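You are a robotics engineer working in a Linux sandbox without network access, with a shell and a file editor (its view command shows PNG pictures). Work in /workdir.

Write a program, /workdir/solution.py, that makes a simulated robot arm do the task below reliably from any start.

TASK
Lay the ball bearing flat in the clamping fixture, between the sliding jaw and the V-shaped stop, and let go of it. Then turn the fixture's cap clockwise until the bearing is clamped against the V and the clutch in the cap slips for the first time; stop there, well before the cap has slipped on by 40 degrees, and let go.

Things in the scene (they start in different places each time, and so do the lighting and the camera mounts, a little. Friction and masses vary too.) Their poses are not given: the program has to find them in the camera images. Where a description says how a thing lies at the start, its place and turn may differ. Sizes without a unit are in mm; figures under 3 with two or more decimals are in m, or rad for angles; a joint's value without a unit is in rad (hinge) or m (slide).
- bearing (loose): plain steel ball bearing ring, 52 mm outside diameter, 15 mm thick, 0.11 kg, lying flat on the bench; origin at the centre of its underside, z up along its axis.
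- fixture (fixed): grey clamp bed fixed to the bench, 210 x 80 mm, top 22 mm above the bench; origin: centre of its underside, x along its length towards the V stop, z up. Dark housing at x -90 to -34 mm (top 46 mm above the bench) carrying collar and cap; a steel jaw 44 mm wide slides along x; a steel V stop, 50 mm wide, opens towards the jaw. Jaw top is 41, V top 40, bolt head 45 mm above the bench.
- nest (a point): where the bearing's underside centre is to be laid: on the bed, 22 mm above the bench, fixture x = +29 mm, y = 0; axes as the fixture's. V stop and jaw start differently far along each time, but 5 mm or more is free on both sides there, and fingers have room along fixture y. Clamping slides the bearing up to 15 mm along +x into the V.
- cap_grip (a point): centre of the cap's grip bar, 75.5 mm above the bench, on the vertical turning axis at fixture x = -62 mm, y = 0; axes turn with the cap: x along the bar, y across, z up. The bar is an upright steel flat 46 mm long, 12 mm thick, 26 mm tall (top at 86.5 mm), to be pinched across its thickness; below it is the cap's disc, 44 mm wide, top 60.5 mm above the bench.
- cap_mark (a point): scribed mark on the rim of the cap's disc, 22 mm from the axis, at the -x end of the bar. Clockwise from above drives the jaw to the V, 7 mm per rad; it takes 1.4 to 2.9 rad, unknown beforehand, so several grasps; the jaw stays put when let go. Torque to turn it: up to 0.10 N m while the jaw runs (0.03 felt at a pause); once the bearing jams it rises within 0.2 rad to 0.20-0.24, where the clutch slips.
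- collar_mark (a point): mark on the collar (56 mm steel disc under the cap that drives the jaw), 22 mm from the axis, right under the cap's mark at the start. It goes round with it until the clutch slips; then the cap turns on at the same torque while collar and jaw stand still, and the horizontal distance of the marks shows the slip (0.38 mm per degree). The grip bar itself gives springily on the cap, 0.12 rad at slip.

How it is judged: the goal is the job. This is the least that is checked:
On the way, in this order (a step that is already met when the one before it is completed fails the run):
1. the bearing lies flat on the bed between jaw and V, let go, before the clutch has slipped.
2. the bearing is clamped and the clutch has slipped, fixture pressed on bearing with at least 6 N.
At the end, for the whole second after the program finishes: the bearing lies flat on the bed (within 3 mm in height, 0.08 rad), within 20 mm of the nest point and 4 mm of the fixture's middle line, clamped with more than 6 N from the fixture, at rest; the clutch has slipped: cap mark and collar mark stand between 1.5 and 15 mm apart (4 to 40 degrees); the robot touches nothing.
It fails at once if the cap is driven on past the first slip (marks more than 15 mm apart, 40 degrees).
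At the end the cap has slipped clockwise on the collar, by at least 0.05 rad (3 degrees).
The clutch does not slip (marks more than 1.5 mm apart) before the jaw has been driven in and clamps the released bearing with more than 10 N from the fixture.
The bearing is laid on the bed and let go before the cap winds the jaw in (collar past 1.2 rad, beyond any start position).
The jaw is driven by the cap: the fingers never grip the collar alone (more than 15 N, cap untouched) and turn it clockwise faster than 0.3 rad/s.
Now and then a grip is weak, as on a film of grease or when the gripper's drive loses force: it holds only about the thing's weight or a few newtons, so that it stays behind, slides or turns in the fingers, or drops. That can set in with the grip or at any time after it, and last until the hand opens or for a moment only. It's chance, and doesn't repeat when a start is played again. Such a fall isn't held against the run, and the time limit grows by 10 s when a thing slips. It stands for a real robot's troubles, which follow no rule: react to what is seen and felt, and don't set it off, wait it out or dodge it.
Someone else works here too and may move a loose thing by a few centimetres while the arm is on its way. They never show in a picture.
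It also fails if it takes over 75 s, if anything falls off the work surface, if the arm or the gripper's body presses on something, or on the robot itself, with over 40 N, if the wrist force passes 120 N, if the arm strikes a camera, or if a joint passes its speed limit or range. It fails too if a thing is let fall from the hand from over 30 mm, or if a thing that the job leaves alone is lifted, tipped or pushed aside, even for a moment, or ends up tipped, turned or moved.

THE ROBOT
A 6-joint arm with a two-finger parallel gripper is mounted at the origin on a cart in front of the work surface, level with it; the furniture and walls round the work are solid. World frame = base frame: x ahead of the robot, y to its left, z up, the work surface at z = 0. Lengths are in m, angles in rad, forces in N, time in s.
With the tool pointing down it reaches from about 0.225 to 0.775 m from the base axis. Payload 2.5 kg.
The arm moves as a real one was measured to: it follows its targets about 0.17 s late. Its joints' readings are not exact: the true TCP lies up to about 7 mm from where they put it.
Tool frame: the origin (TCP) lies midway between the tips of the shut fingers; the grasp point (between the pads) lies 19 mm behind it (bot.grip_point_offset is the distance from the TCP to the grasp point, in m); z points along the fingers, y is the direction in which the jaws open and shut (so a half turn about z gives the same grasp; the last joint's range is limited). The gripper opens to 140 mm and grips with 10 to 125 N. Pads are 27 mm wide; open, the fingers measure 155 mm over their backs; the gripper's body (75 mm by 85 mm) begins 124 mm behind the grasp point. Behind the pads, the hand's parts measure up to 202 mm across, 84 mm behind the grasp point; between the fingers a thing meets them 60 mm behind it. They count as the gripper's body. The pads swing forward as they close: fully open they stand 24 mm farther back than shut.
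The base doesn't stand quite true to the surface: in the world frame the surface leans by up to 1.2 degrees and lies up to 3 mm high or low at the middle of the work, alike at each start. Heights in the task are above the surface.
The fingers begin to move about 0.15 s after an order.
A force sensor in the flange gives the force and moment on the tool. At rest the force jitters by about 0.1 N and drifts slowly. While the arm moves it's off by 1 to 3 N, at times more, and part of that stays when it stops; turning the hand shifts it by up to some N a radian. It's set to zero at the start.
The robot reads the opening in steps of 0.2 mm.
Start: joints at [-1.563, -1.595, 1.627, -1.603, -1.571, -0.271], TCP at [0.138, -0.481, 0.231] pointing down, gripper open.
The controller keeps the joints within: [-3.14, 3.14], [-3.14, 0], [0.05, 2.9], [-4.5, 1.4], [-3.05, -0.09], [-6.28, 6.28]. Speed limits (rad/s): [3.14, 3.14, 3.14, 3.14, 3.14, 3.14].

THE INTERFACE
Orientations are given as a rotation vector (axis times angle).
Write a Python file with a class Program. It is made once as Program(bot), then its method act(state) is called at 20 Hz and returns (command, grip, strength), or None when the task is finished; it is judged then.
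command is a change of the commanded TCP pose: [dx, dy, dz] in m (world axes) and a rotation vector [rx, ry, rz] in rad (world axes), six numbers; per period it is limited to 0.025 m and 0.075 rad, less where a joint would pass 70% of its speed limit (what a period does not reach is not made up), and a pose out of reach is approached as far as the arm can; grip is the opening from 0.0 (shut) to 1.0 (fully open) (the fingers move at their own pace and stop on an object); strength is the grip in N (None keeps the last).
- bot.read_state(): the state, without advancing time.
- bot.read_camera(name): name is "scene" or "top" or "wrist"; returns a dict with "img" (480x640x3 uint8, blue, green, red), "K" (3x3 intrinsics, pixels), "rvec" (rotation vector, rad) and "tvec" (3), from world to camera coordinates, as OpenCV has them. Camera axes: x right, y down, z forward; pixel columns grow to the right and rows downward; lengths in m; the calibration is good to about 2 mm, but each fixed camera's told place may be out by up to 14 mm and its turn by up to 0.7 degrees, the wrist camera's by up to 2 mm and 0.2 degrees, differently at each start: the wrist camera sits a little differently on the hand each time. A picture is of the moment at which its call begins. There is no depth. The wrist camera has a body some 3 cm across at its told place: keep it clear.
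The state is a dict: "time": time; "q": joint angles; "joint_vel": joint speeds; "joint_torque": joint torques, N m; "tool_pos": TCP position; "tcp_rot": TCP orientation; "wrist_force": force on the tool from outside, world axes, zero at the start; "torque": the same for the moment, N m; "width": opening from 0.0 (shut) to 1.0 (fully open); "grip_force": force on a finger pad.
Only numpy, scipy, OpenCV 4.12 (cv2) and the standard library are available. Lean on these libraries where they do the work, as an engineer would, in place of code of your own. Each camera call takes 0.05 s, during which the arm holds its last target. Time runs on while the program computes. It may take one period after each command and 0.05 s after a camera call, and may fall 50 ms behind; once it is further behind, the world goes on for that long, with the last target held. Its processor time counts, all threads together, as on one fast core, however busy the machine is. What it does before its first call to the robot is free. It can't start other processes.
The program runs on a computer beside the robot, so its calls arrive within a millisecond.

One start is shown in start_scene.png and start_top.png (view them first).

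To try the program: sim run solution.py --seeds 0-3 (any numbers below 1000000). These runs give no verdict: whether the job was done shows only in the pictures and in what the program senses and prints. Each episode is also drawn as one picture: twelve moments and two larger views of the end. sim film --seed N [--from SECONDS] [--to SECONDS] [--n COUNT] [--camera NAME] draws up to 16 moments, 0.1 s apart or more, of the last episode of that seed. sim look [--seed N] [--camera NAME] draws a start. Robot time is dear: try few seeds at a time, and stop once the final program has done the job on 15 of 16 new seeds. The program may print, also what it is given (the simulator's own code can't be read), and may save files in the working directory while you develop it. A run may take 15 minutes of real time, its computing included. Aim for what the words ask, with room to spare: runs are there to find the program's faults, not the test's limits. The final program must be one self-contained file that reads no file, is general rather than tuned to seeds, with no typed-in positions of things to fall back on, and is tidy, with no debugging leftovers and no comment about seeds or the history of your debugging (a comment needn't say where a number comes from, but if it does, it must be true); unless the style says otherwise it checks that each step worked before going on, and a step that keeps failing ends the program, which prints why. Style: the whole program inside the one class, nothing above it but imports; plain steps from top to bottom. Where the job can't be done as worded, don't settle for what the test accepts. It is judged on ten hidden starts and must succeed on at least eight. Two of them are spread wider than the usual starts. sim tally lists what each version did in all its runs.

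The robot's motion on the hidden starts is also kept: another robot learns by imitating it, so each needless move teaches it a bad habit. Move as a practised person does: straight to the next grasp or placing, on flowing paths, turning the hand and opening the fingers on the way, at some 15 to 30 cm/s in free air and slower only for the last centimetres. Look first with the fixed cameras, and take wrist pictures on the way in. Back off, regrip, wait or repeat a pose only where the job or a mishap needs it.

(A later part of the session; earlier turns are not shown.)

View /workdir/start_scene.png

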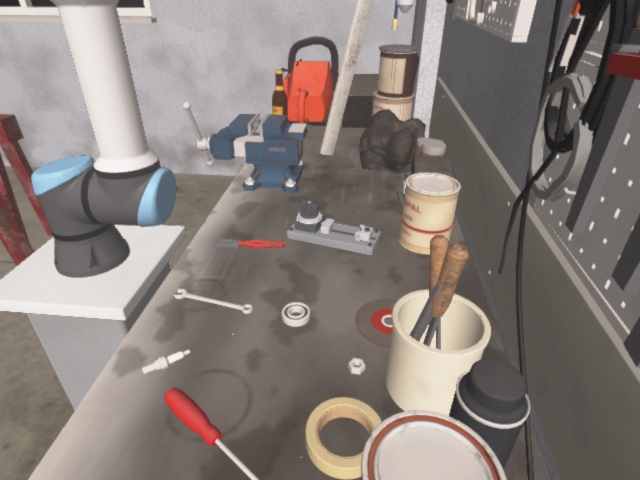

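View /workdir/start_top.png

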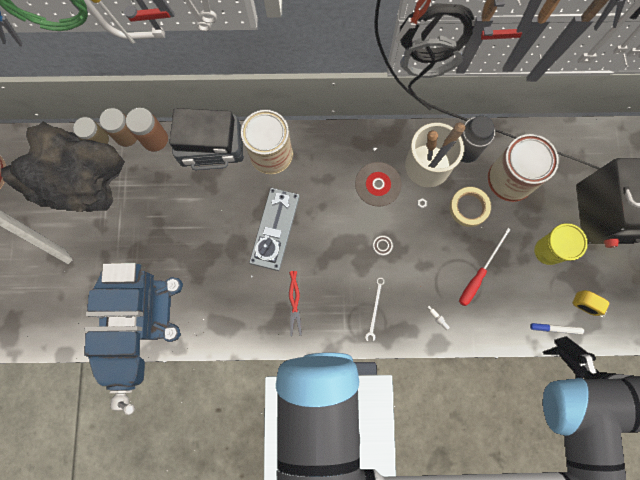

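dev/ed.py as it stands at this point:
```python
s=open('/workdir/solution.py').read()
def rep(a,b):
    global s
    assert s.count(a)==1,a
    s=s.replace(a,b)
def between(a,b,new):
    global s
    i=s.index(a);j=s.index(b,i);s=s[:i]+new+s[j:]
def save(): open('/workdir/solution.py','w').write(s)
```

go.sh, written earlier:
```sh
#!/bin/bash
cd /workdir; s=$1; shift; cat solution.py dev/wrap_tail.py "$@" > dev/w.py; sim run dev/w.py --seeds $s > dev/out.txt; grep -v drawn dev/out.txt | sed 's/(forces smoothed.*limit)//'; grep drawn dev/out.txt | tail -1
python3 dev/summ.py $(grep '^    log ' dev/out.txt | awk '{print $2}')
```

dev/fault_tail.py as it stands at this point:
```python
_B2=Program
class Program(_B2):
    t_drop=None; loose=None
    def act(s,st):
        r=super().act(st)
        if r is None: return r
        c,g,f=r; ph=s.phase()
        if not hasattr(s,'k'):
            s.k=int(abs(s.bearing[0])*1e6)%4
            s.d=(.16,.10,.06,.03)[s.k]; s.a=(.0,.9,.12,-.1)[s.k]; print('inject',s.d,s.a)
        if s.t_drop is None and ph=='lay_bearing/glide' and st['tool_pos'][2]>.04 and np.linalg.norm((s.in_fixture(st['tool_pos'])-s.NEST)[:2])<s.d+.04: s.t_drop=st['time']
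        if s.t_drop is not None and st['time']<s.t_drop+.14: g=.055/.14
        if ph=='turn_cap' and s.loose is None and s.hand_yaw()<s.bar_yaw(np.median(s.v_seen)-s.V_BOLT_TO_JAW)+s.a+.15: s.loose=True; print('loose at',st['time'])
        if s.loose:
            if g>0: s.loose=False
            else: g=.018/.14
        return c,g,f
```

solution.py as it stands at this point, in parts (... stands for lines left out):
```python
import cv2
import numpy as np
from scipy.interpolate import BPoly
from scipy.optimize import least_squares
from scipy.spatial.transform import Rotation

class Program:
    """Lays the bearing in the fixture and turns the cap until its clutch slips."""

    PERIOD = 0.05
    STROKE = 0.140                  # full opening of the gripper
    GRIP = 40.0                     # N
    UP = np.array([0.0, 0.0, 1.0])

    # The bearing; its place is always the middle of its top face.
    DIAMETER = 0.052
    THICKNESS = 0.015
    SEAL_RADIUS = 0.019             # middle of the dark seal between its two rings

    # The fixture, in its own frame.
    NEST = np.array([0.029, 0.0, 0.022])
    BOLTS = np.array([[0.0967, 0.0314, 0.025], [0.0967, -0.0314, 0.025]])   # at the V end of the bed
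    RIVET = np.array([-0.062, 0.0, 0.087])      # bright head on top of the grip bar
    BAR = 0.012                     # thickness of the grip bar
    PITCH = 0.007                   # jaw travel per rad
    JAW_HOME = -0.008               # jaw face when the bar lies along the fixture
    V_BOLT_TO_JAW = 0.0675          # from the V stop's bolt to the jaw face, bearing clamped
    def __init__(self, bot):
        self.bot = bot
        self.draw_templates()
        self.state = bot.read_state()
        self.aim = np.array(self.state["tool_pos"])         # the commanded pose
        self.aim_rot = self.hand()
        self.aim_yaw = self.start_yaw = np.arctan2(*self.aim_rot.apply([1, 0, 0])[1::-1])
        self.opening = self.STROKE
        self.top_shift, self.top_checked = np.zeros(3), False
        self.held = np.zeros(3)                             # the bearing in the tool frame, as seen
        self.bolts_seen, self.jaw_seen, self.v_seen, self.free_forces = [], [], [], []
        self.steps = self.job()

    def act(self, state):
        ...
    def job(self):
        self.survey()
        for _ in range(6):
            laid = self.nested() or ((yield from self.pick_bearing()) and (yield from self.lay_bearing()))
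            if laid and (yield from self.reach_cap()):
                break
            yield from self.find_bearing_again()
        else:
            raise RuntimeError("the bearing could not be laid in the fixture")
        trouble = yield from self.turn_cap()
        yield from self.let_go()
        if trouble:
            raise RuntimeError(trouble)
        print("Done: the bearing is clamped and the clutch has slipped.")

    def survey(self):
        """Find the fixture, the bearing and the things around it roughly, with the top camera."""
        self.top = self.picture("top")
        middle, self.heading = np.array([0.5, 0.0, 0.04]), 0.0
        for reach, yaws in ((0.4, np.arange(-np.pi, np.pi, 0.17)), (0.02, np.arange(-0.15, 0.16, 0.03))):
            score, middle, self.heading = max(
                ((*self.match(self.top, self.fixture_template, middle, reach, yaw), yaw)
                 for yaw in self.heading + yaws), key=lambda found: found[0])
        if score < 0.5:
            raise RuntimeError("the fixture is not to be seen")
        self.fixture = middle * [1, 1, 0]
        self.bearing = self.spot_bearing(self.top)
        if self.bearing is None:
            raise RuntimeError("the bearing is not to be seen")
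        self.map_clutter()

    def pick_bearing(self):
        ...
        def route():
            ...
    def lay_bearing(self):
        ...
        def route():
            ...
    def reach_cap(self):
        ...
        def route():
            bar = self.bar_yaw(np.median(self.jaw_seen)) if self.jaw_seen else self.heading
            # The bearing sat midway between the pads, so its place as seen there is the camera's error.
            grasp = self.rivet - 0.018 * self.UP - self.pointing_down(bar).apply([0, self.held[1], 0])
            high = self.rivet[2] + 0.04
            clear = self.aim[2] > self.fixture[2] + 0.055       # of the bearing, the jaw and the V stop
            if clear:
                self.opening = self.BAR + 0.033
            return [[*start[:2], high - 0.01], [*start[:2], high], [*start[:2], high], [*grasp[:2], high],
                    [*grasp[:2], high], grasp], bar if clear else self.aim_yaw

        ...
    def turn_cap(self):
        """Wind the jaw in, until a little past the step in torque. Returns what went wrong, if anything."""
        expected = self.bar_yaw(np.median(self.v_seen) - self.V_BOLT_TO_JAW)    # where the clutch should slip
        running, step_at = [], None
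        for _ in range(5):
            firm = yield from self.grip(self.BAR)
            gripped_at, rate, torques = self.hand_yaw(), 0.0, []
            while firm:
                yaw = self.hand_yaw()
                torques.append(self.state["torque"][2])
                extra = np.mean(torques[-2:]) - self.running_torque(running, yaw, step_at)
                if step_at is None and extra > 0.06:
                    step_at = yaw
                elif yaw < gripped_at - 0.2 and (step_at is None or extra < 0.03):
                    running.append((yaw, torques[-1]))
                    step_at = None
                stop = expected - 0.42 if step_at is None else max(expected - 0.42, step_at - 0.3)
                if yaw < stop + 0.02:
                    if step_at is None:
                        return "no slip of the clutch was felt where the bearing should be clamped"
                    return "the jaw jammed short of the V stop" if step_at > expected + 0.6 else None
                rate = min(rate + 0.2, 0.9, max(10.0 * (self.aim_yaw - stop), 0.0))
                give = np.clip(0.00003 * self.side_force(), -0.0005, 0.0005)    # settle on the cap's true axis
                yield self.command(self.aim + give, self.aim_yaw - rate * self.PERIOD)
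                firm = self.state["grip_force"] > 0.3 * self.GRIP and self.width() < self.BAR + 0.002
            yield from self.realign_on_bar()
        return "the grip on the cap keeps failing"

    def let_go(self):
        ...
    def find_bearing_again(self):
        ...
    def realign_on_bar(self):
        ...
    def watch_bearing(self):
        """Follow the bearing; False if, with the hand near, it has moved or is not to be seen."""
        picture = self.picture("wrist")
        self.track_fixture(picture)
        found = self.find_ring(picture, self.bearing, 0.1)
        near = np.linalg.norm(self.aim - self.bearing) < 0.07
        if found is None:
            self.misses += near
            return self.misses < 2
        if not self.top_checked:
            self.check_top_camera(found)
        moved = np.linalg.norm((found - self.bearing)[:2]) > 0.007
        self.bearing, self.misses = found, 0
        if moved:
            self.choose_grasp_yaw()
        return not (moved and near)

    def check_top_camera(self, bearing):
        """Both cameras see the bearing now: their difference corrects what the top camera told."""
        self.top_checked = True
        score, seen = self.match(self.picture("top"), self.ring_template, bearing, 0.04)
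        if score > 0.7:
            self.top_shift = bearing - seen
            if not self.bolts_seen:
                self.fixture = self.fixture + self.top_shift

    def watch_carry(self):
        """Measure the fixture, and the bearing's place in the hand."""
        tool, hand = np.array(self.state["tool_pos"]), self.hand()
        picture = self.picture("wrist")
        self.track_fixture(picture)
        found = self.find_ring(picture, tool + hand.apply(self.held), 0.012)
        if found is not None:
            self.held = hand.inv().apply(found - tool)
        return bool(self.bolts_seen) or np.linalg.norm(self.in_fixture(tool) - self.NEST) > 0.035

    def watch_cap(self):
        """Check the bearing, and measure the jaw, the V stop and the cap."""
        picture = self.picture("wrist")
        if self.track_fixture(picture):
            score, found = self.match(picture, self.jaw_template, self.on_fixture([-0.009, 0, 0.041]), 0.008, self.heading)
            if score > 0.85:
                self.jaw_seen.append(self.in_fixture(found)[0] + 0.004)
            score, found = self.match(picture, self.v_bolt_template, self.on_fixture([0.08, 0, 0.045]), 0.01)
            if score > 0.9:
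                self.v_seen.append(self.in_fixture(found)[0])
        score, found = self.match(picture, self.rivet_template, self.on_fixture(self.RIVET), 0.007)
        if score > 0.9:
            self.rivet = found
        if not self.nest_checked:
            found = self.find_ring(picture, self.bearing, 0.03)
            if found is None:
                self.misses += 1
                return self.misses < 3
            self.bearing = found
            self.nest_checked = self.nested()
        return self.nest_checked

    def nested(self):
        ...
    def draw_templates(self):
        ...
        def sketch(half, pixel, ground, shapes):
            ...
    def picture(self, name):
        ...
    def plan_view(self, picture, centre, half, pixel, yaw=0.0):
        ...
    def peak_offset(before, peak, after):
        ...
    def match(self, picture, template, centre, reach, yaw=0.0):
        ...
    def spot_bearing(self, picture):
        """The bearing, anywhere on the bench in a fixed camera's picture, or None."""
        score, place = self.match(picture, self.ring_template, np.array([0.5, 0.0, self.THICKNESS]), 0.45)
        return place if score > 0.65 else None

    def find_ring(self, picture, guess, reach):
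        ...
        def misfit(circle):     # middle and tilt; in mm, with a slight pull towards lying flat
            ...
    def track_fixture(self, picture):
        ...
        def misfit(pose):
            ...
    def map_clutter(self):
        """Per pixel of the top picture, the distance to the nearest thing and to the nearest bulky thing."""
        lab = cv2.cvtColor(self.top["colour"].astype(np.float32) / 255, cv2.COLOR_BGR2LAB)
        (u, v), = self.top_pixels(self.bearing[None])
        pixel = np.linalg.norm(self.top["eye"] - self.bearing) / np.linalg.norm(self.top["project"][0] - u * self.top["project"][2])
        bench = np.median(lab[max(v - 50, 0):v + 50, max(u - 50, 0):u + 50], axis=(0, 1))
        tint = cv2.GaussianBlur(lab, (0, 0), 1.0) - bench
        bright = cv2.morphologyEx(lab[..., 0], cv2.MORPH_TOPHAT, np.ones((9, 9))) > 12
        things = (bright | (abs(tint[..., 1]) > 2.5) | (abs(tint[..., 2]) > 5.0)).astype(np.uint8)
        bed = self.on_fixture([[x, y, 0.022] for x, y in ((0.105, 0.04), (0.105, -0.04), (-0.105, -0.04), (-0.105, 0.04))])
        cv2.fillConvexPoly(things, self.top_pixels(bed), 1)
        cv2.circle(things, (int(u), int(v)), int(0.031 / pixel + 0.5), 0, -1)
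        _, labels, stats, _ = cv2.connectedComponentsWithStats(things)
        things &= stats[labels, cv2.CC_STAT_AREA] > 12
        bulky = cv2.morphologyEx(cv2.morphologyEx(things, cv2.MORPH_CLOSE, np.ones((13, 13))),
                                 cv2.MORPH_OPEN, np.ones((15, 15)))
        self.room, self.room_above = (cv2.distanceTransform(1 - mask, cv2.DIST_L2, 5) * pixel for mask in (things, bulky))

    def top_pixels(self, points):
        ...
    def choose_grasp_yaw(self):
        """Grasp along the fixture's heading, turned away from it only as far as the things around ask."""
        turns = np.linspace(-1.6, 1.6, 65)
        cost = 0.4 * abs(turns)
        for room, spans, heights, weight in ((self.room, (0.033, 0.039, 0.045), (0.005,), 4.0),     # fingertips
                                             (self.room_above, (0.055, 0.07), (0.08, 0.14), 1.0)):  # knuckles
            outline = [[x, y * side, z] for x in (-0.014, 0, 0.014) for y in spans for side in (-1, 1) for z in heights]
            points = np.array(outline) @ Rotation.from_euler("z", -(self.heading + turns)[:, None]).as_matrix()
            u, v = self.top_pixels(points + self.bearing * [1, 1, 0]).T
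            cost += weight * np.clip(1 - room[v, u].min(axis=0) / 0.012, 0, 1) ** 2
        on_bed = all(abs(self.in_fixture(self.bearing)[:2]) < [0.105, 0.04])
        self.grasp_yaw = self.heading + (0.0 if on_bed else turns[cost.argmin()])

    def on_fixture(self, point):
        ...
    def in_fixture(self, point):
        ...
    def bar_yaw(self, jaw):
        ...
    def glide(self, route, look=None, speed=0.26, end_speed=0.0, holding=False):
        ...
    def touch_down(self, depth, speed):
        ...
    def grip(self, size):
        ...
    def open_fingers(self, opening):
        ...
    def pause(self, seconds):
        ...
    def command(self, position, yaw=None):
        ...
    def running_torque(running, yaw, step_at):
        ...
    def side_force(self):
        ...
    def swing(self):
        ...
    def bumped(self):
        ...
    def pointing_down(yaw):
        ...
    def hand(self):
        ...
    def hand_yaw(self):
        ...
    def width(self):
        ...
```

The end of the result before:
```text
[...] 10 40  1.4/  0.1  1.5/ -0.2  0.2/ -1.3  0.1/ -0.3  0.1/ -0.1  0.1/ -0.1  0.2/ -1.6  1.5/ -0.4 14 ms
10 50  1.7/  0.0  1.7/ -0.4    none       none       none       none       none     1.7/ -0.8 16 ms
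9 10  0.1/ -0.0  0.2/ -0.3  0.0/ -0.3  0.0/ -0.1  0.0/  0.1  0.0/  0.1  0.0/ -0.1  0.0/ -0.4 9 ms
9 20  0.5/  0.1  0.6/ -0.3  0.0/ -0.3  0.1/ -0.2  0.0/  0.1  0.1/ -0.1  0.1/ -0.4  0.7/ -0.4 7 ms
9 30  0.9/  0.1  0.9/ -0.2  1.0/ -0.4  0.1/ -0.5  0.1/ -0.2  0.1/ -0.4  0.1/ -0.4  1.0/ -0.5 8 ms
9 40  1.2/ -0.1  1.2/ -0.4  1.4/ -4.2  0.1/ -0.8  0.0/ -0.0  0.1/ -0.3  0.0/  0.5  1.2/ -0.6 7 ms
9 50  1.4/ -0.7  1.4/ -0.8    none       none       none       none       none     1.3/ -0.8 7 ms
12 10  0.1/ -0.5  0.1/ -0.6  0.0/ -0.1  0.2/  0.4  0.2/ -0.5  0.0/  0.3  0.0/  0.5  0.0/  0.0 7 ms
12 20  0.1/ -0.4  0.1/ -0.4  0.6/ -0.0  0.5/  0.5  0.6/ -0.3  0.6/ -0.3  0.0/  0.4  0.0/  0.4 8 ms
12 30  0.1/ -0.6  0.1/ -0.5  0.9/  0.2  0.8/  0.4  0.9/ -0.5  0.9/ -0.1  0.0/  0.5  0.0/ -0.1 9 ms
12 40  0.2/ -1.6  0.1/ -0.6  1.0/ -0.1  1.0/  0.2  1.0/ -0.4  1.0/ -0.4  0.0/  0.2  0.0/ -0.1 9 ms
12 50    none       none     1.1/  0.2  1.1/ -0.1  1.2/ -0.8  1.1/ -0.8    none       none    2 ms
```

```bash
cd /workdir/dev; python3 - <<'E'
from ed import *
between("        if not self.top_checked:","    def watch_carry",'''        moved = np.linalg.norm((found - self.bearing)[:2]) > 0.007
        self.bearing, self.misses = found, 0
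        if moved or not self.top_checked:
            self.check_top_camera()
            self.choose_grasp_yaw()
        return not (moved and near)

    def check_top_camera(self):
        """Correct what the top camera told, if it sees the bearing that the wrist camera has just seen."""
        self.top_checked = True
        score, seen = self.match(self.picture("top"), self.ring_template, self.bearing, 0.04)
        if score > 0.8:
            if not self.bolts_seen:
                self.fixture = self.fixture + self.bearing - seen - self.top_shift
            self.top_shift = self.bearing - seen

''')
rep("self.rivet - 0.018 * self.UP","self.rivet - 0.016 * self.UP")
rep("high = self.rivet[2] + 0.04","high = self.rivet[2] + 0.035")
rep('''    UP = np.array([0.0, 0.0, 1.0])
''','''    UP = np.array([0.0, 0.0, 1.0])
    AHEAD = np.array([0.5, 0.0, 0.0])   # middle of the arm's reach, where the searches are centred
''')
rep("np.array([0.5, 0.0, 0.04]), 0.0","self.AHEAD + 0.04 * self.UP, 0.0")
rep("np.array([0.5, 0.0, self.THICKNESS])","self.AHEAD + self.THICKNESS * self.UP")
rep('''        (u, v), = self.top_pixels(self.bearing[None])
        pixel = np.linalg.norm(self.top["eye"] - self.bearing) / np.linalg.norm(self.top["project"][0] - u * self.top["project"][2])
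''','''        middle, ahead = self.top_pixels(self.bearing + np.array([[0, 0, 0], [0.2, 0, 0]]))
        (u, v), pixel = middle, 0.2 / np.linalg.norm(ahead - middle)
''')
rep('''        bed = self.on_fixture([[x, y, 0.022] for x, y in ((0.105, 0.04), (0.105, -0.04), (-0.105, -0.04), (-0.105, 0.04))])
''','''        bed = self.on_fixture(self.BED * [[1, 1, 1], [1, -1, 1], [-1, -1, 1], [-1, 1, 1]])
''')
rep("< [0.105, 0.04])","< self.BED[:2])")
rep('''    NEST = np''','''    BED = np.array([0.105, 0.04, 0.022])        # a top corner
    NEST = np''')
rep('''        self.room, self.room_above = (cv2.distanceTransform(1 - mask, cv2.DIST_L2, 5) * pixel for mask in (things, bulky))
''','''        self.room = cv2.distanceTransform(1 - things, cv2.DIST_L2, 5) * pixel
        self.room_above = cv2.distanceTransform(1 - bulky, cv2.DIST_L2, 5) * pixel
''')
rep('''            score, found = self.match(picture, self.jaw_template, self.on_fixture([-0.009, 0, 0.041]), 0.008, self.heading)
''','''            jaw_top = self.on_fixture([-0.009, 0, 0.041])
            score, found = self.match(picture, self.jaw_template, jaw_top, 0.008, self.heading)
''')
rep('''        self.held = np.zeros(3)                             # the bearing in the tool frame, as seen
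''','''        self.held = np.zeros(3)                             # the bearing in the tool frame, as seen
''')
rep('''        self.top_shift, self.top_checked = np.zeros(3), False
''','''        self.top_shift, self.top_checked = np.zeros(3), False       # correction of the top camera's places
''')
rep('''        """Measure the fixture, and the bearing's place in the hand."""''','''        """Measure the fixture and the bearing's place in the hand; False rather than set it down blind."""''')
between("        trouble = yield","    def survey",'''        try:
            turned, slip = yield from self.turn_cap()
        except RuntimeError:
            yield from self.let_go()
            raise
        yield from self.let_go()
        print(f"Done: cap turned {turned:.2f} rad, the last {np.degrees(slip):.0f} degrees past the step in torque.")

''')
rep('''until a little past the step in torque. Returns what went wrong, if anything."""''','''until a little past the step in torque that leads to the clutch's slip."""''')
rep("        running, step_at = [], None\n","        first, running, step_at = self.hand_yaw(), [], None\n")
between('''                        return "no slip''',"                rate = min(",'''                        raise RuntimeError("no slip of the clutch was felt where the bearing should be clamped")
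                    if step_at > expected + 0.6:
                        raise RuntimeError("the jaw jammed before the bearing reached the V stop")
                    return first - self.aim_yaw, step_at - self.aim_yaw
''')
rep('''return "the grip on the cap keeps failing"''','''raise RuntimeError("the grip on the cap keeps failing")''')
rep('''                if step_at is None and extra > 0.06:
''','''                if step_at is None and extra > 0.06:        # about halfway up to the clutch's torque
''')
rep('''                stop = expected - 0.42 if''','''                # Clockwise is towards smaller yaw. Whatever is felt, never go far past the expected slip.
                stop = expected - 0.42 if''')
save()
E
cd ..; cat solution.py; awk 'length>120' solution.py; sed -i 's/(.16,.10,.06,.03)/(.08,.05,.02,-.01)/; s/(.0,.9,.12,-.1)/(-.1,.25,-.15,.05)/' dev/fault_tail.py; dev/go.sh 10-13 dev/fault_tail.py
```

View /workdir/m.png

```text
import cv2
import numpy as np
from scipy.interpolate import BPoly
from scipy.optimize import least_squares
from scipy.spatial.transform import Rotation


class Program:
    """Lays the bearing in the fixture and turns the cap until its clutch slips."""

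    PERIOD = 0.05
    STROKE = 0.140                  # full opening of the gripper
    GRIP = 40.0                     # N
    UP = np.array([0.0, 0.0, 1.0])
    AHEAD = np.array([0.5, 0.0, 0.0])   # middle of the arm's reach, where the searches are centred

    # The bearing; its place is always the middle of its top face.
    DIAMETER = 0.052
    THICKNESS = 0.015
    SEAL_RADIUS = 0.019             # middle of the dark seal between its two rings

    # The fixture, in its own frame.
    BED = np.array([0.105, 0.04, 0.022])        # a top corner
    NEST = np.array([0.029, 0.0, 0.022])
    BOLTS = np.array([[0.0967, 0.0314, 0.025], [0.0967, -0.0314, 0.025]])   # at the V end of the bed
    RIVET = np.array([-0.062, 0.0, 0.087])      # bright head on top of the grip bar
    BAR = 0.012                     # thickness of the grip bar
    PITCH = 0.007                   # jaw travel per rad
    JAW_HOME = -0.008               # jaw face when the bar lies along the fixture
    V_BOLT_TO_JAW = 0.0675          # from the V stop's bolt to the jaw face, bearing clamped

    def __init__(self, bot):
        self.bot = bot
        self.draw_templates()
        self.state = bot.read_state()
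        self.aim = np.array(self.state["tool_pos"])         # the commanded pose
        self.aim_rot = self.hand()
        self.aim_yaw = self.start_yaw = np.arctan2(*self.aim_rot.apply([1, 0, 0])[1::-1])
        self.opening = self.STROKE
        self.top_shift, self.top_checked = np.zeros(3), False       # correction of the top camera's places
        self.held = np.zeros(3)                             # the bearing in the tool frame, as seen
        self.bolts_seen, self.jaw_seen, self.v_seen, self.free_forces = [], [], [], []
        self.steps = self.job()

    def act(self, state):
        self.state = state
        try:
            return next(self.steps, None)
        except RuntimeError as reason:
            print("Stopped:", reason)
            return None

    # ------------------------------------------------------------------ the job

    def job(self):
        self.survey()
        for _ in range(6):
            laid = self.nested() or ((yield from self.pick_bearing()) and (yield from self.lay_bearing()))
            if laid and (yield from self.reach_cap()):
                break
            yield from self.find_bearing_again()
        else:
            raise RuntimeError("the bearing could not be laid in the fixture")
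        try:
            turned, slip = yield from self.turn_cap()
        except RuntimeError:
            yield from self.let_go()
            raise
        yield from self.let_go()
        print(f"Done: cap turned {turned:.2f} rad, the last {np.degrees(slip):.0f} degrees past the step in torque.")

    def survey(self):
        """Find the fixture, the bearing and the things around it roughly, with the top camera."""
        self.top = self.picture("top")
        middle, self.heading = self.AHEAD + 0.04 * self.UP, 0.0
        for reach, yaws in ((0.4, np.arange(-np.pi, np.pi, 0.17)), (0.02, np.arange(-0.15, 0.16, 0.03))):
            score, middle, self.heading = max(
                ((*self.match(self.top, self.fixture_template, middle, reach, yaw), yaw)
                 for yaw in self.heading + yaws), key=lambda found: found[0])
        if score < 0.5:
            raise RuntimeError("the fixture is not to be seen")
        self.fixture = middle * [1, 1, 0]
        self.bearing = self.spot_bearing(self.top)
        if self.bearing is None:
            raise RuntimeError("the bearing is not to be seen")
        self.map_clutter()

    def pick_bearing(self):
        """Swing down round the bearing, following it with the wrist camera, and grip it."""
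        def route():
            grasp = self.bearing - 0.010 * self.UP
            way = np.linalg.norm((grasp - start)[:2]) + 0.02 * abs(self.grasp_yaw - start_yaw)
            lift = min(4.0 * way, 0.1)
            raised = [*start[:2], max(start[2], grasp[2] + lift)]
            yaw = self.grasp_yaw if self.aim[2] > grasp[2] + 0.015 else self.aim_yaw
            return [raised, raised, grasp + 1.5 * lift * self.UP, grasp + 1.2 * lift * self.UP,
                    grasp + 0.7 * lift * self.UP, grasp], yaw

        self.opening = self.DIAMETER + 0.018
        self.choose_grasp_yaw()
        for _ in range(3):      # set out afresh if the bearing is moved at the last moment
            start, start_yaw, self.misses = self.aim, self.aim_yaw, 0
            if (yield from self.glide(route, self.watch_bearing)):
                break
            if self.misses or self.bumped():
                return False
        else:
            return False
        return (yield from self.grip(self.DIAMETER))

    def lay_bearing(self):
        """Carry the bearing in over the side of the bed, set it down by feel and let go."""
        def route():
            nest = self.on_fixture(self.NEST + self.THICKNESS * self.UP)
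            hover = nest + 0.001 * self.UP - self.pointing_down(self.heading).apply(self.held)
            side = self.on_fixture([self.NEST[0], 0.5 * y, 0])
            high = max(hover[2] + rise, start[2] + 0.03)
            return [[*start[:2], high], [*start[:2], high], [*side[:2], high],
                    [*hover[:2], high], [*hover[:2], high], [*hover[:2], high - 0.02], hover], self.heading

        start = self.aim
        x, y, _ = self.in_fixture(start)
        past_cap = np.linalg.norm(np.linspace([x, y], self.NEST[:2], 30) - self.RIVET[:2], axis=1).min()
        rise = 0.055 if past_cap > 0.07 else 0.11       # low, unless the cap is in the way
        self.held = self.hand().inv().apply(self.bearing - self.state["tool_pos"])
        if not (yield from self.glide(route, self.watch_carry, end_speed=0.008, holding=True)):
            yield from self.pause(0.3)
            if self.width() > 0.005:                    # never open on a thing in mid-air
                yield from self.touch_down(0.12, 0.02)
            return False
        yield from self.touch_down(0.008, 0.01)
        self.bearing = self.state["tool_pos"] + self.hand().apply(self.held)
        yield from self.open_fingers(self.DIAMETER + 0.016)
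        return True

    def reach_cap(self):
        """Hop over to the cap's bar; False if the bearing is seen on the way not to lie well."""
        def route():
            bar = self.bar_yaw(np.median(self.jaw_seen)) if self.jaw_seen else self.heading
            # The bearing sat midway between the pads, so its place as seen there is the camera's error.
            grasp = self.rivet - 0.016 * self.UP - self.pointing_down(bar).apply([0, self.held[1], 0])
            high = self.rivet[2] + 0.035
            clear = self.aim[2] > self.fixture[2] + 0.055       # of the bearing, the jaw and the V stop
            if clear:
                self.opening = self.BAR + 0.033
            return [[*start[:2], high - 0.01], [*start[:2], high], [*start[:2], high], [*grasp[:2], high],
                    [*grasp[:2], high], grasp], bar if clear else self.aim_yaw

        start, self.misses, self.nest_checked = self.aim, 0, False
        self.rivet = self.on_fixture(self.RIVET)
        arrived = yield from self.glide(route, self.watch_cap, speed=0.2)
        if arrived and not (self.jaw_seen and self.v_seen):
            raise RuntimeError("the jaw and the V stop are not to be seen")
        return arrived and self.nest_checked

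    def turn_cap(self):
        """Wind the jaw in, until a little past the step in torque that leads to the clutch's slip."""
        expected = self.bar_yaw(np.median(self.v_seen) - self.V_BOLT_TO_JAW)    # where the clutch should slip
        first, running, step_at = self.hand_yaw(), [], None
        for _ in range(5):
            firm = yield from self.grip(self.BAR)
            gripped_at, rate, torques = self.hand_yaw(), 0.0, []
            while firm:
                yaw = self.hand_yaw()
                torques.append(self.state["torque"][2])
                extra = np.mean(torques[-2:]) - self.running_torque(running, yaw, step_at)
                if step_at is None and extra > 0.06:        # about halfway up to the clutch's torque
                    step_at = yaw
                elif yaw < gripped_at - 0.2 and (step_at is None or extra < 0.03):
                    running.append((yaw, torques[-1]))
                    step_at = None
                # Clockwise is towards smaller yaw. Whatever is felt, never go far past the expected slip.
                stop = expected - 0.42 if step_at is None else max(expected - 0.42, step_at - 0.3)
                if yaw < stop + 0.02:
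                    if step_at is None:
                        raise RuntimeError("no slip of the clutch was felt where the bearing should be clamped")
                    if step_at > expected + 0.6:
                        raise RuntimeError("the jaw jammed before the bearing reached the V stop")
                    return first - self.aim_yaw, step_at - self.aim_yaw
                rate = min(rate + 0.2, 0.9, max(10.0 * (self.aim_yaw - stop), 0.0))
                give = np.clip(0.00003 * self.side_force(), -0.0005, 0.0005)    # settle on the cap's true axis
                yield self.command(self.aim + give, self.aim_yaw - rate * self.PERIOD)
                firm = self.state["grip_force"] > 0.3 * self.GRIP and self.width() < self.BAR + 0.002
            yield from self.realign_on_bar()
        raise RuntimeError("the grip on the cap keeps failing")

    def let_go(self):
        yield from self.open_fingers(self.BAR + 0.025)
        clear = self.aim + 0.05 * self.UP
        yield from self.glide(lambda: ([clear], self.aim_yaw))

    # ------------------------------------------------------------------ mishaps

    def find_bearing_again(self):
        """Open the hand and look for the bearing, backing off only as far as that needs."""
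        yield from self.open_fingers(self.DIAMETER + 0.018)
        for height in (0.0, 0.15, 0.24):
            if self.aim[2] < height:
                view = [*self.aim[:2], height]
                yield from self.glide(lambda: ([view], self.aim_yaw))
            yield from self.pause(0.15)
            picture = self.picture("wrist")
            for level in (0.02, 0.045):
                found = self.find_ring(picture, np.array([*self.aim[:2], level]), 0.2)
                if found is not None:
                    self.bearing = found
                    return
        for camera, shift in (("top", self.top_shift), ("scene", 0.0)):
            found = self.spot_bearing(self.picture(camera))
            if found is not None:
                self.bearing = found + shift
                return
        raise RuntimeError("the bearing is lost")

    def realign_on_bar(self):
        """Open, and turn the hand back by as much as the bar has prised the fingers apart."""
        yield from self.pause(0.25)
        width, pad = self.width(), 0.027
        skew = np.arctan2(width, pad) - np.arcsin(self.BAR / np.hypot(width, pad))
        yaw = self.aim_yaw + np.clip(skew, 0.0, 0.5)
        yield from self.open_fingers(max(width, self.BAR) + 0.02)
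        yield from self.glide(lambda: ([self.aim], yaw))

    # ------------------------------------------------------- looking on the way

    def watch_bearing(self):
        """Follow the bearing; False if, with the hand near, it has moved or is not to be seen."""
        picture = self.picture("wrist")
        self.track_fixture(picture)
        found = self.find_ring(picture, self.bearing, 0.1)
        near = np.linalg.norm(self.aim - self.bearing) < 0.07
        if found is None:
            self.misses += near
            return self.misses < 2
        moved = np.linalg.norm((found - self.bearing)[:2]) > 0.007
        self.bearing, self.misses = found, 0
        if moved or not self.top_checked:
            self.check_top_camera()
            self.choose_grasp_yaw()
        return not (moved and near)

    def check_top_camera(self):
        """Correct what the top camera told, if it sees the bearing that the wrist camera has just seen."""
        self.top_checked = True
        score, seen = self.match(self.picture("top"), self.ring_template, self.bearing, 0.04)
        if score > 0.8:
            if not self.bolts_seen:
                self.fixture = self.fixture + self.bearing - seen - self.top_shift
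            self.top_shift = self.bearing - seen

    def watch_carry(self):
        """Measure the fixture and the bearing's place in the hand; False rather than set it down blind."""
        tool, hand = np.array(self.state["tool_pos"]), self.hand()
        picture = self.picture("wrist")
        self.track_fixture(picture)
        found = self.find_ring(picture, tool + hand.apply(self.held), 0.012)
        if found is not None:
            self.held = hand.inv().apply(found - tool)
        return bool(self.bolts_seen) or np.linalg.norm(self.in_fixture(tool) - self.NEST) > 0.035

    def watch_cap(self):
        """Check the bearing, and measure the jaw, the V stop and the cap."""
        picture = self.picture("wrist")
        if self.track_fixture(picture):
            jaw_top = self.on_fixture([-0.009, 0, 0.041])
            score, found = self.match(picture, self.jaw_template, jaw_top, 0.008, self.heading)
            if score > 0.85:
                self.jaw_seen.append(self.in_fixture(found)[0] + 0.004)
            score, found = self.match(picture, self.v_bolt_template, self.on_fixture([0.08, 0, 0.045]), 0.01)
            if score > 0.9:
                self.v_seen.append(self.in_fixture(found)[0])
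        score, found = self.match(picture, self.rivet_template, self.on_fixture(self.RIVET), 0.007)
        if score > 0.9:
            self.rivet = found
        if not self.nest_checked:
            found = self.find_ring(picture, self.bearing, 0.03)
            if found is None:
                self.misses += 1
                return self.misses < 3
            self.bearing = found
            self.nest_checked = self.nested()
        return self.nest_checked

    def nested(self):
        """Whether the bearing, as last seen, lies on the bed between jaw and V, near the middle line."""
        off = self.in_fixture(self.bearing) - self.NEST - self.THICKNESS * self.UP
        return bool(self.bolts_seen) and all(abs(off) < [0.012, 0.003, 0.005])

    # ------------------------------------------------------------------- vision

    def draw_templates(self):
        """Grey-level sketches of the things as seen from above, each with its pixel size."""
        def sketch(half, pixel, ground, shapes):
            """All in mm. A shape is a grey, a middle, and a radius or two half sides."""
            x, y = np.meshgrid(*(np.arange(-5 * round(h / pixel) - 2, 5 * round(h / pixel) + 3) * pixel / 5
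< truncated lines 296-362 >
... spoke, it turns dark 10 samples before the seal's middle and bright 10 after.
        slope = np.gradient(cv2.GaussianBlur(polar, (13, 1), 2.0), axis=1)
        fall, rise = -slope[:, 46:86], slope[:, 66:106]
        spoke, best = np.arange(spokes), (fall + rise)[:, 1:-1].argmax(axis=1) + 1
        radius = pixel * (56 + best + self.peak_offset(*((fall + rise)[spoke, best + k] for k in (-1, 0, 1))))
        contrast = np.minimum(fall, rise)[spoke, best]
        angle = spoke * 2 * np.pi / spokes
        points = centre + radius[:, None] * np.column_stack([np.cos(angle), np.sin(angle), 0 * angle])
        rays = (points - picture["eye"])[contrast > max(2.5, 0.6 * np.median(contrast))]
        if len(rays) < 0.6 * spokes:
            return None

        def misfit(circle):     # middle and tilt; in mm, with a slight pull towards lying flat
            middle, normal = circle[:3] - picture["eye"], np.array([*circle[3:], 1.0])
            hits = rays * (middle @ normal / (rays @ normal))[:, None]
            return np.r_[1000 * (np.linalg.norm(hits - middle, axis=1) - self.SEAL_RADIUS), circle[3:]]

        fit = least_squares(misfit, [*centre, 0, 0], loss="soft_l1", f_scale=0.15,
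                            x_scale=[1, 1, 5, 100, 100], max_nfev=15)
        return fit.x[:3] if np.percentile(abs(fit.fun), 75) < 0.35 and fit.x[2] > 0.0 else None

    def track_fixture(self, picture):
        """Refine the fixture's pose from the two bolts at its V end, if they are in the picture."""
        end = self.on_fixture(self.BOLTS.mean(axis=0))
        _, found = self.match(picture, self.bed_end_template, end, 0.01 if self.bolts_seen else 0.04, self.heading)
        scores, bolts = zip(*(self.match(picture, self.bolt_template, bolt + found - end, 0.005)
                              for bolt in self.on_fixture(self.BOLTS)))
        if min(scores) < 0.8 or abs(np.linalg.norm(bolts[0] - bolts[1]) - 2 * self.BOLTS[0, 1]) > 0.003:
            return False
        # Slanting views match less well and are less exact; older ones count less too.
        self.bolts_seen = self.bolts_seen[-3:] + [(picture["eye"], np.array(bolts), 0.1 / (1.02 - min(scores)))]

        def misfit(pose):
            model = pose[:3] + Rotation.from_euler("z", pose[3]).apply(self.BOLTS)
            misses = [((model - eye) - (seen - eye) * (model - eye)[:, 2:] / (seen - eye)[:, 2:]) * weight * 0.6 ** age
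                      for age, (eye, seen, weight) in enumerate(reversed(self.bolts_seen))]
            return 1000 * np.r_[np.ravel(misses), 0.05 * pose[2]]

        pose = least_squares(misfit, [*self.fixture, self.heading], method="lm").x
        self.fixture, self.heading = pose[:3], pose[3]
        return True

    def map_clutter(self):
        """Per pixel of the top picture, the distance to the nearest thing and to the nearest bulky thing."""
        lab = cv2.cvtColor(self.top["colour"].astype(np.float32) / 255, cv2.COLOR_BGR2LAB)
        middle, ahead = self.top_pixels(self.bearing + np.array([[0, 0, 0], [0.2, 0, 0]]))
        (u, v), pixel = middle, 0.2 / np.linalg.norm(ahead - middle)
        bench = np.median(lab[max(v - 50, 0):v + 50, max(u - 50, 0):u + 50], axis=(0, 1))
        tint = cv2.GaussianBlur(lab, (0, 0), 1.0) - bench
        bright = cv2.morphologyEx(lab[..., 0], cv2.MORPH_TOPHAT, np.ones((9, 9))) > 12
        things = (bright | (abs(tint[..., 1]) > 2.5) | (abs(tint[..., 2]) > 5.0)).astype(np.uint8)
        bed = self.on_fixture(self.BED * [[1, 1, 1], [1, -1, 1], [-1, -1, 1], [-1, 1, 1]])
        cv2.fillConvexPoly(things, self.top_pixels(bed), 1)
        cv2.circle(things, (int(u), int(v)), int(0.031 / pixel + 0.5), 0, -1)
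        _, labels, stats, _ = cv2.connectedComponentsWithStats(things)
        things &= stats[labels, cv2.CC_STAT_AREA] > 12
        bulky = cv2.morphologyEx(cv2.morphologyEx(things, cv2.MORPH_CLOSE, np.ones((13, 13))),
                                 cv2.MORPH_OPEN, np.ones((15, 15)))
        self.room = cv2.distanceTransform(1 - things, cv2.DIST_L2, 5) * pixel
        self.room_above = cv2.distanceTransform(1 - bulky, cv2.DIST_L2, 5) * pixel

    def top_pixels(self, points):
        seen = (points - self.top_shift - self.top["eye"]) @ self.top["project"].T
        return np.clip(np.rint(seen[..., :2] / seen[..., 2:]), 0, [639, 479]).astype(np.int32)

    def choose_grasp_yaw(self):
        """Grasp along the fixture's heading, turned away from it only as far as the things around ask."""
        turns = np.linspace(-1.6, 1.6, 65)
        cost = 0.4 * abs(turns)
        for room, spans, heights, weight in ((self.room, (0.033, 0.039, 0.045), (0.005,), 4.0),     # fingertips
                                             (self.room_above, (0.055, 0.07), (0.08, 0.14), 1.0)):  # knuckles
            outline = [[x, y * side, z] for x in (-0.014, 0, 0.014) for y in spans for side in (-1, 1) for z in heights]
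            points = np.array(outline) @ Rotation.from_euler("z", -(self.heading + turns)[:, None]).as_matrix()
            u, v = self.top_pixels(points + self.bearing * [1, 1, 0]).T
            cost += weight * np.clip(1 - room[v, u].min(axis=0) / 0.012, 0, 1) ** 2
        on_bed = all(abs(self.in_fixture(self.bearing)[:2]) < self.BED[:2])
        self.grasp_yaw = self.heading + (0.0 if on_bed else turns[cost.argmin()])

    def on_fixture(self, point):
        return self.fixture + Rotation.from_euler("z", self.heading).apply(point)

    def in_fixture(self, point):
        return Rotation.from_euler("z", -self.heading).apply(point - self.fixture)

    def bar_yaw(self, jaw):
        """The direction of the cap's bar that goes with a place of the jaw's face, which it drives."""
        return self.heading - (jaw - self.JAW_HOME) / self.PITCH

    # ------------------------------------------------------- moving and feeling

    def glide(self, route, look=None, speed=0.26, end_speed=0.0, holding=False):
        """Follow a Bezier curve from here, whose further points and final yaw route() keeps up to date.

        look() takes a picture every few periods. The move is given up, returning False, when look()
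        does so, when the hand comes down on something, or when it loses the bearing it is holding.
        """
        points = np.array([self.aim, *route()[0]])
        knots = np.linspace(0, 1, 80)
        done, tick, pace, spin = 0.0, 0, 0.0, 0.0
        clock = self.bot.read_state()["time"] - self.PERIOD
        while True:
            if holding and self.width() < self.DIAMETER - 0.008:
                # Do not come down on the bearing that has just fallen.
                yield self.command([*self.aim[:2], max(self.aim[2], self.state["tool_pos"][2] + 0.012)])
                return False
            if look and tick % 4 == 3 and not look():
                return False
            # The arm holds its target during a picture: the steps before and after share that time.
            now = self.bot.read_state()["time"] + (self.PERIOD / 2 if look and tick % 4 == 2 else 0)
            step, clock, tick = min(now - clock, 0.09), now, tick + 1
            latest, yaw = route()
            drift = latest - points[1:]
            points[1:] += drift * min(1.0, step / 0.15)
            curve = BPoly(points[:, None], [0, 1])
            length = np.r_[0, np.cumsum(np.linalg.norm(np.diff(curve(knots), axis=0), axis=1))]
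            along = np.interp(done, knots, length)
            left, turn = length[-1] - along, yaw - self.aim_yaw
            if left < 1e-5 and abs(turn) < 0.015 and abs(drift[-1]).max() < 0.001:
                return True
            pace = min(speed, pace + 0.7 * step, end_speed + np.sqrt(0.7 * left), 0.015 + 4.0 * left)
            if abs(turn) > 0.1:     # be turned before the last centimetres
                pace = min(pace, max(left - 0.025, 0.002) / abs(turn))
            spin = np.clip(np.clip(6.0 * turn, -1.0, 1.0), spin - 4.0 * step, spin + 4.0 * step)
            done = np.interp(along + pace * step, length, knots)
            if self.bumped() and curve(done)[2] < self.aim[2]:
                yield self.command(self.state["tool_pos"])
                return False
            yield self.command(curve(done), self.aim_yaw + spin * step)

    def touch_down(self, depth, speed):
        """Go straight down, by depth at most, until what is in the hand rests on something."""
        free, lowest = min(self.state["wrist_force"][2], 2.0), self.aim[2] - depth
        while self.state["wrist_force"][2] < free + 3.0 and self.aim[2] > lowest:
            yield self.command(self.aim - speed * self.PERIOD * self.UP)
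        yield self.command([*self.aim[:2], self.state["tool_pos"][2]])

    def grip(self, size):
        """Close the fingers; True once they hold a thing of this size firmly."""
        self.opening = 0.0
        firm = 0
        for _ in range(16):
            yield self.command(self.aim)
            firm += self.state["grip_force"] > 0.6 * self.GRIP and -0.007 < self.width() - size < 0.002
            if firm == 2:
                return True
        return False

    def open_fingers(self, opening):
        self.opening = opening
        for _ in range(30):
            yield self.command(self.aim)
            if self.width() > opening - 0.012:
                return
        raise RuntimeError("the fingers do not open")

    def pause(self, seconds):
        for _ in range(round(seconds / self.PERIOD)):
            yield self.command(self.aim)

    def command(self, position, yaw=None):
        """One period's order towards a pose with the tool pointing down."""
        move = np.asarray(position) - self.aim
        move *= min(1.0, 0.0245 / max(np.linalg.norm(move), 1e-9))
        self.aim = self.aim + move
        if yaw is not None:
            self.aim_yaw += np.clip(yaw - self.aim_yaw, -0.074, 0.074)
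        rot = self.pointing_down(self.aim_yaw)
        turn, self.aim_rot = (rot * self.aim_rot.inv()).as_rotvec(), rot
        if self.width() > self.BAR + 0.02:
            self.free_forces.append((self.swing(), complex(*self.state["wrist_force"][:2])))
        return np.r_[move, turn], self.opening / self.STROKE, self.GRIP

    @staticmethod
    def running_torque(running, yaw, step_at):
        """What the sensor would read with the jaw running freely; its offset drifts as the hand turns."""
        before = [sample for sample in running if sample[0] > (yaw if step_at is None else step_at) + 0.2][-16:]
        return np.polyval(np.polyfit(*np.transpose(before), 1), yaw) if len(before) >= 10 else np.inf

    def side_force(self):
        """Level force on the tool, less the sensor's offset, which turns with the hand."""
        swings, forces = np.array(self.free_forces).T
        offset = np.vdot(swings, forces) / (np.vdot(swings, swings) + 1.0)
        force = complex(*self.state["wrist_force"][:2]) - offset * self.swing()
        return np.array([force.real, force.imag, 0.0])

    def swing(self):
        """How far a unit vector that turns with the hand has moved since the sensor was zeroed."""
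        return np.exp(1j * self.hand_yaw()) - np.exp(1j * self.start_yaw)

    def bumped(self):
        return self.state["wrist_force"][2] > 10.0

    @staticmethod
    def pointing_down(yaw):
        return Rotation.from_euler("xz", [np.pi, yaw])

    def hand(self):
        return Rotation.from_rotvec(self.state["tcp_rot"])

    def hand_yaw(self):
        return self.aim_yaw + (self.hand() * self.aim_rot.inv()).as_rotvec()[2]

    def width(self):
        return self.state["width"] * self.STROKE
seed 10: ran (15.42 s, 0.17 s of it while the program computed)
  peaks : {'wrist_N': 46.66, 'joint_speed': 0.34}
  printed:
    inject -0.01 0.05
    loose at 10.7667
    Done: cap turned 2.71 rad, the last 17 degrees past the step in torque.
    log 6648
seed 11: ran (14.37 s, 0.17 s of it while the program computed)
  peaks : {'wrist_N': 39.37, 'joint_speed': 0.37}
  printed:
    inject -0.01 0.05
    loose at 9.675
    Done: cap turned 2.07 rad, the last 17 degrees past the step in torque.
    log 8671
seed 12: ran (19.28 s, 0.18 s of it while the program computed)
  peaks : {'wrist_N': 11.57, 'joint_speed': 0.36}
  printed:
    inject 0.08 -0.1
    loose at 14.7833
    Done: cap turned 2.24 rad, the last 17 degrees past the step in torque.
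    log 9215
seed 13: ran (14.62 s, 0.17 s of it while the program computed)
  peaks : {'wrist_N': 7.39, 'joint_speed': 0.34}; upsets: ['bearing was moved 32 mm at 1.7 s']
  printed:
    inject 0.05 0.25
    loose at 9.675
    Done: cap turned 2.10 rad, the last 17 degrees past the step in torque.
    log 0515
4 run
seed 13 drawn, picture: /workdir/pics/film_17_13.png
== 6648 pick_bearing/glid 0.0 | pick_bearing/grip 3.3 | lay_bearing/glid 3.6 | lay_bearing/paus 5.3 | lay_bearing/touc 5.6 | find_bearing_again/open 5.8 | find_bearing_again/paus 6.0 | reach_cap/glid 6.2 | turn_cap/grip 7.6 | turn_cap 8.1 | turn_cap/real 11.0 | turn_cap/grip 11.9 | turn_cap 12.3 | let_go/open 13.0 | let_go/glid 13.3 |  14.0
   turned 2.68 slip~15 deg, plateau 0.237, run 0.116, slip start vs expected 0.05 maxside 2.8 nest [29.2  0.8 34.8] held [-1.6 -1.3 -0.5] jaw [-4.9 -5.  -4.8 -4.1] v [79.4 79.4 79.5 79.5] maxFz 51.1 cpu 32
== 8671 pick_bearing/glid 0.0 | pick_bearing/grip 2.7 | lay_bearing/glid 3.0 | lay_bearing/touc 5.4 | lay_bearing/open 5.5 | reach_cap/glid 5.7 | turn_cap/grip 7.3 | turn_cap 7.7 | turn_cap/real 9.9 | turn_cap/grip 10.8 | turn_cap 11.2 | let_go/open 12.0 | let_go/glid 12.2 |  13.0
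   turned 2.04 slip~17 deg, plateau 0.252, run 0.124, slip start vs expected 0.05 maxside 11.3 nest [30.1 -0.1 35.7] held [-1.   0.2 -5.2] jaw [-2.4 -2.5 -2.7 -3.4 -2.6 -1.1] v [77.1 77.1 76.7 76.5 76.8 77.4] maxFz 41.6 cpu 28
== 9215 pick_bearing/glid 0.0 | pick_bearing/grip 2.9 | lay_bearing/glid 3.2 | lay_bearing/paus 4.7 | find_bearing_again/open 5.0 | find_bearing_again/paus 5.4 | pick_bearing/glid 5.6 | pick_bearing/grip 7.7 | lay_bearing/glid 8.0 | lay_bearing/touc 10.1 | lay_bearing/open 10.3 | reach_cap/glid 10.5 | turn_cap/grip 12.0 | turn_cap 12.4 | turn_cap/real 15.0 | turn_cap/grip 15.9 | turn_cap 16.3 | let_go/open 16.9 | let_go/glid 17.1 |  17.9
   turned 2.21 slip~13 deg, plateau 0.247, run 0.130, slip start vs expected 0.09 maxside 4.2 nest [28.4  0.6 36.1] held [-0.1 -0.3 -9.4] jaw [-2.8 -2.7 -2.6 -2.3 -2.4] v [78.3 78.3 78.4 78.4 78. ] maxFz 20.2 cpu 33
== 0515 pick_bearing/glid 0.0 | pick_bearing/grip 3.2 | lay_bearing/glid 3.6 | lay_bearing/paus 5.2 | find_bearing_again/open 5.5 | find_bearing_again/paus 5.9 | reach_cap/glid 6.0 | turn_cap/grip 7.5 | turn_cap 7.9 | turn_cap/real 9.9 | turn_cap/grip 10.8 | turn_cap 11.2 | let_go/open 12.2 | let_go/glid 12.5 |  13.2
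   turned 2.08 slip~15 deg, plateau 0.242, run 0.072, slip start vs expected 0.09 maxside 6.9 nest [24.1 -1.2 37.4] held [ 0.1  0.6 -5.7] jaw [-3.  -3.  -3.2 -3.6] v [76.7 76.7 76.6 76.4] maxFz 16.3 cpu 33
```

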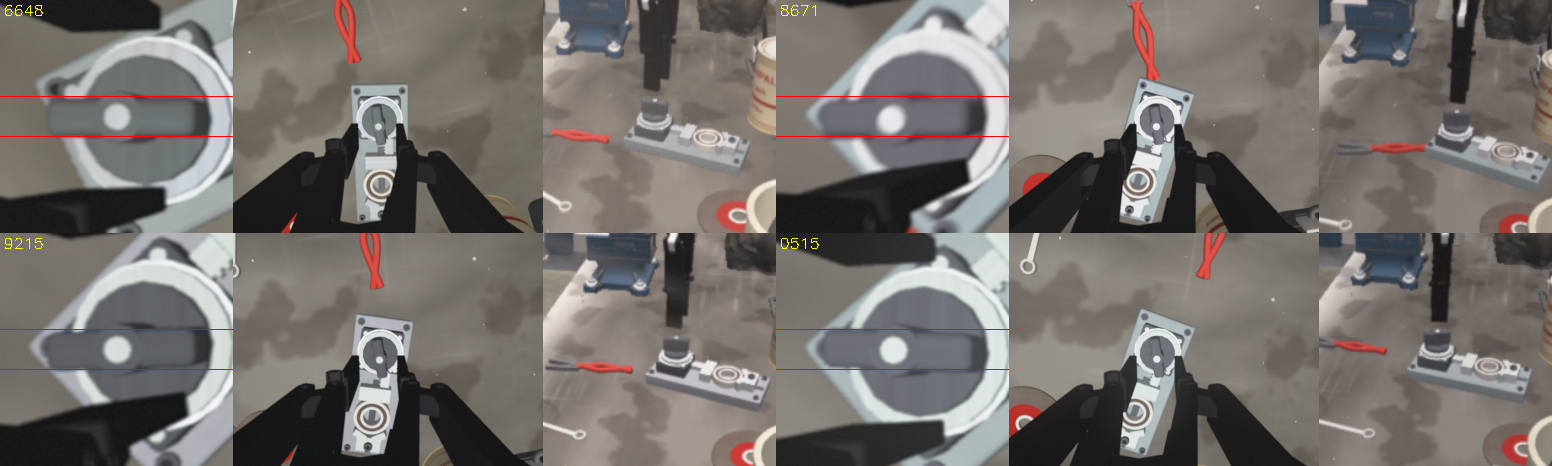

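```bash
cd /workdir/dev; python3 - <<'E'
from ed import *
between("        self.aim = np.array(self.state","        self.bolts_seen, self.jaw",'''        self.aim = np.array(self.state["tool_pos"])     # the commanded pose
        self.aim_rot = self.hand()
        x, y, _ = self.aim_rot.apply([1, 0, 0])
        self.aim_yaw = self.start_yaw = np.arctan2(y, x)
        self.opening = self.STROKE
        self.top_shift = np.zeros(3)                    # correction to places seen by the top camera
        self.top_checked = False
        self.held = np.zeros(3)                         # the bearing in the tool frame, as seen
''')
between("    PERIOD = 0.05","    def __init__",'''    PERIOD = 0.05
    STROKE = 0.140                              # full opening of the gripper
    GRIP = 40.0                                 # N
    UP = np.array([0.0, 0.0, 1.0])
    AHEAD = np.array([0.5, 0.0, 0.0])           # middle of the arm's reach, where the searches are centred

    # The bearing; its place is always the middle of its top face.
    DIAMETER = 0.052
    THICKNESS = 0.015
    SEAL_RADIUS = 0.019                         # middle of the dark seal between its two rings

    # The fixture, in its own frame.
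    BED = np.array([0.105, 0.04, 0.022])        # a top corner
    NEST = np.array([0.029, 0.0, 0.022])
    BOLTS = np.array([[0.0967, 0.0314, 0.025],  # the pair at the V end of the bed
                      [0.0967, -0.0314, 0.025]])
    RIVET = np.array([-0.062, 0.0, 0.087])      # bright head on top of the grip bar
    BAR = 0.012                                 # thickness of the grip bar
    PITCH = 0.007                               # jaw travel per rad
    JAW_HOME = -0.008                           # jaw face when the bar lies along the fixture
    V_BOLT_TO_JAW = 0.0675                      # from the V stop's bolt to the jaw face, bearing clamped

''')
rep("turned, slip = yield","turned, past = yield");rep("np.degrees(slip)","np.degrees(past)")
save()
E
cd ..; awk 'length>120' solution.py; for r in 100-103 104-107; do sim run solution.py --seeds $r | sed 's/(forces smoothed.*limit)//' | grep -v 'printed:'; done
```

```text
seed 100: ran (14.02 s, 0.17 s of it while the program computed)
  peaks : {'wrist_N': 9.55, 'joint_speed': 0.41}
    Done: cap turned 2.95 rad, the last 17 degrees past the step in torque.
seed 101: ran (12.52 s, 0.17 s of it while the program computed)
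  peaks : {'wrist_N': 13.11, 'joint_speed': 0.33}
    Done: cap turned 2.16 rad, the last 17 degrees past the step in torque.
seed 102: ran (13.22 s, 0.22 s of it while the program computed)
  peaks : {'wrist_N': 8.8, 'joint_speed': 0.35}; upsets: ['bearing was moved 26 mm at 1.5 s']
    Done: cap turned 2.51 rad, the last 17 degrees past the step in torque.
seed 103: ran (13.54 s, 0.14 s of it while the program computed)
  peaks : {'wrist_N': 13.4, 'joint_speed': 0.29}; upsets: ['bearing was moved 18 mm at 1.4 s']
    Done: cap turned 2.87 rad, the last 17 degrees past the step in torque.
seed 100 drawn, picture: /workdir/pics/film_21_100.png
seed 101 drawn, picture: /workdir/pics/film_21_101.png
seed 102 drawn, picture: /workdir/pics/film_21_102.png
seed 103 drawn, picture: /workdir/pics/film_21_103.png
4 run
seed 104: ran (18.23 s, 0.18 s of it while the program computed)
  peaks : {'wrist_N': 8.79, 'joint_speed': 0.37}
    Done: cap turned 2.47 rad, the last 17 degrees past the step in torque.
seed 105: ran (13.43 s, 0.18 s of it while the program computed)
  peaks : {'wrist_N': 8.09, 'joint_speed': 0.34}; upsets: ['bearing was moved 29 mm at 1.9 s']
    Done: cap turned 2.55 rad, the last 17 degrees past the step in torque.
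seed 106: ran (13.87 s, 0.17 s of it while the program computed)
  peaks : {'wrist_N': 11.92, 'joint_speed': 0.3}
    Done: cap turned 3.14 rad, the last 17 degrees past the step in torque.
seed 107: ran (16.25 s, 0.2 s of it while the program computed)
  peaks : {'wrist_N': 12.86, 'joint_speed': 0.29}
    Done: cap turned 2.82 rad, the last 17 degrees past the step in torque.
seed 104 drawn, picture: /workdir/pics/film_25_104.png
seed 105 drawn, picture: /workdir/pics/film_25_105.png
seed 106 drawn, picture: /workdir/pics/film_25_106.png
seed 107 drawn, picture: /workdir/pics/film_25_107.png
4 run
```

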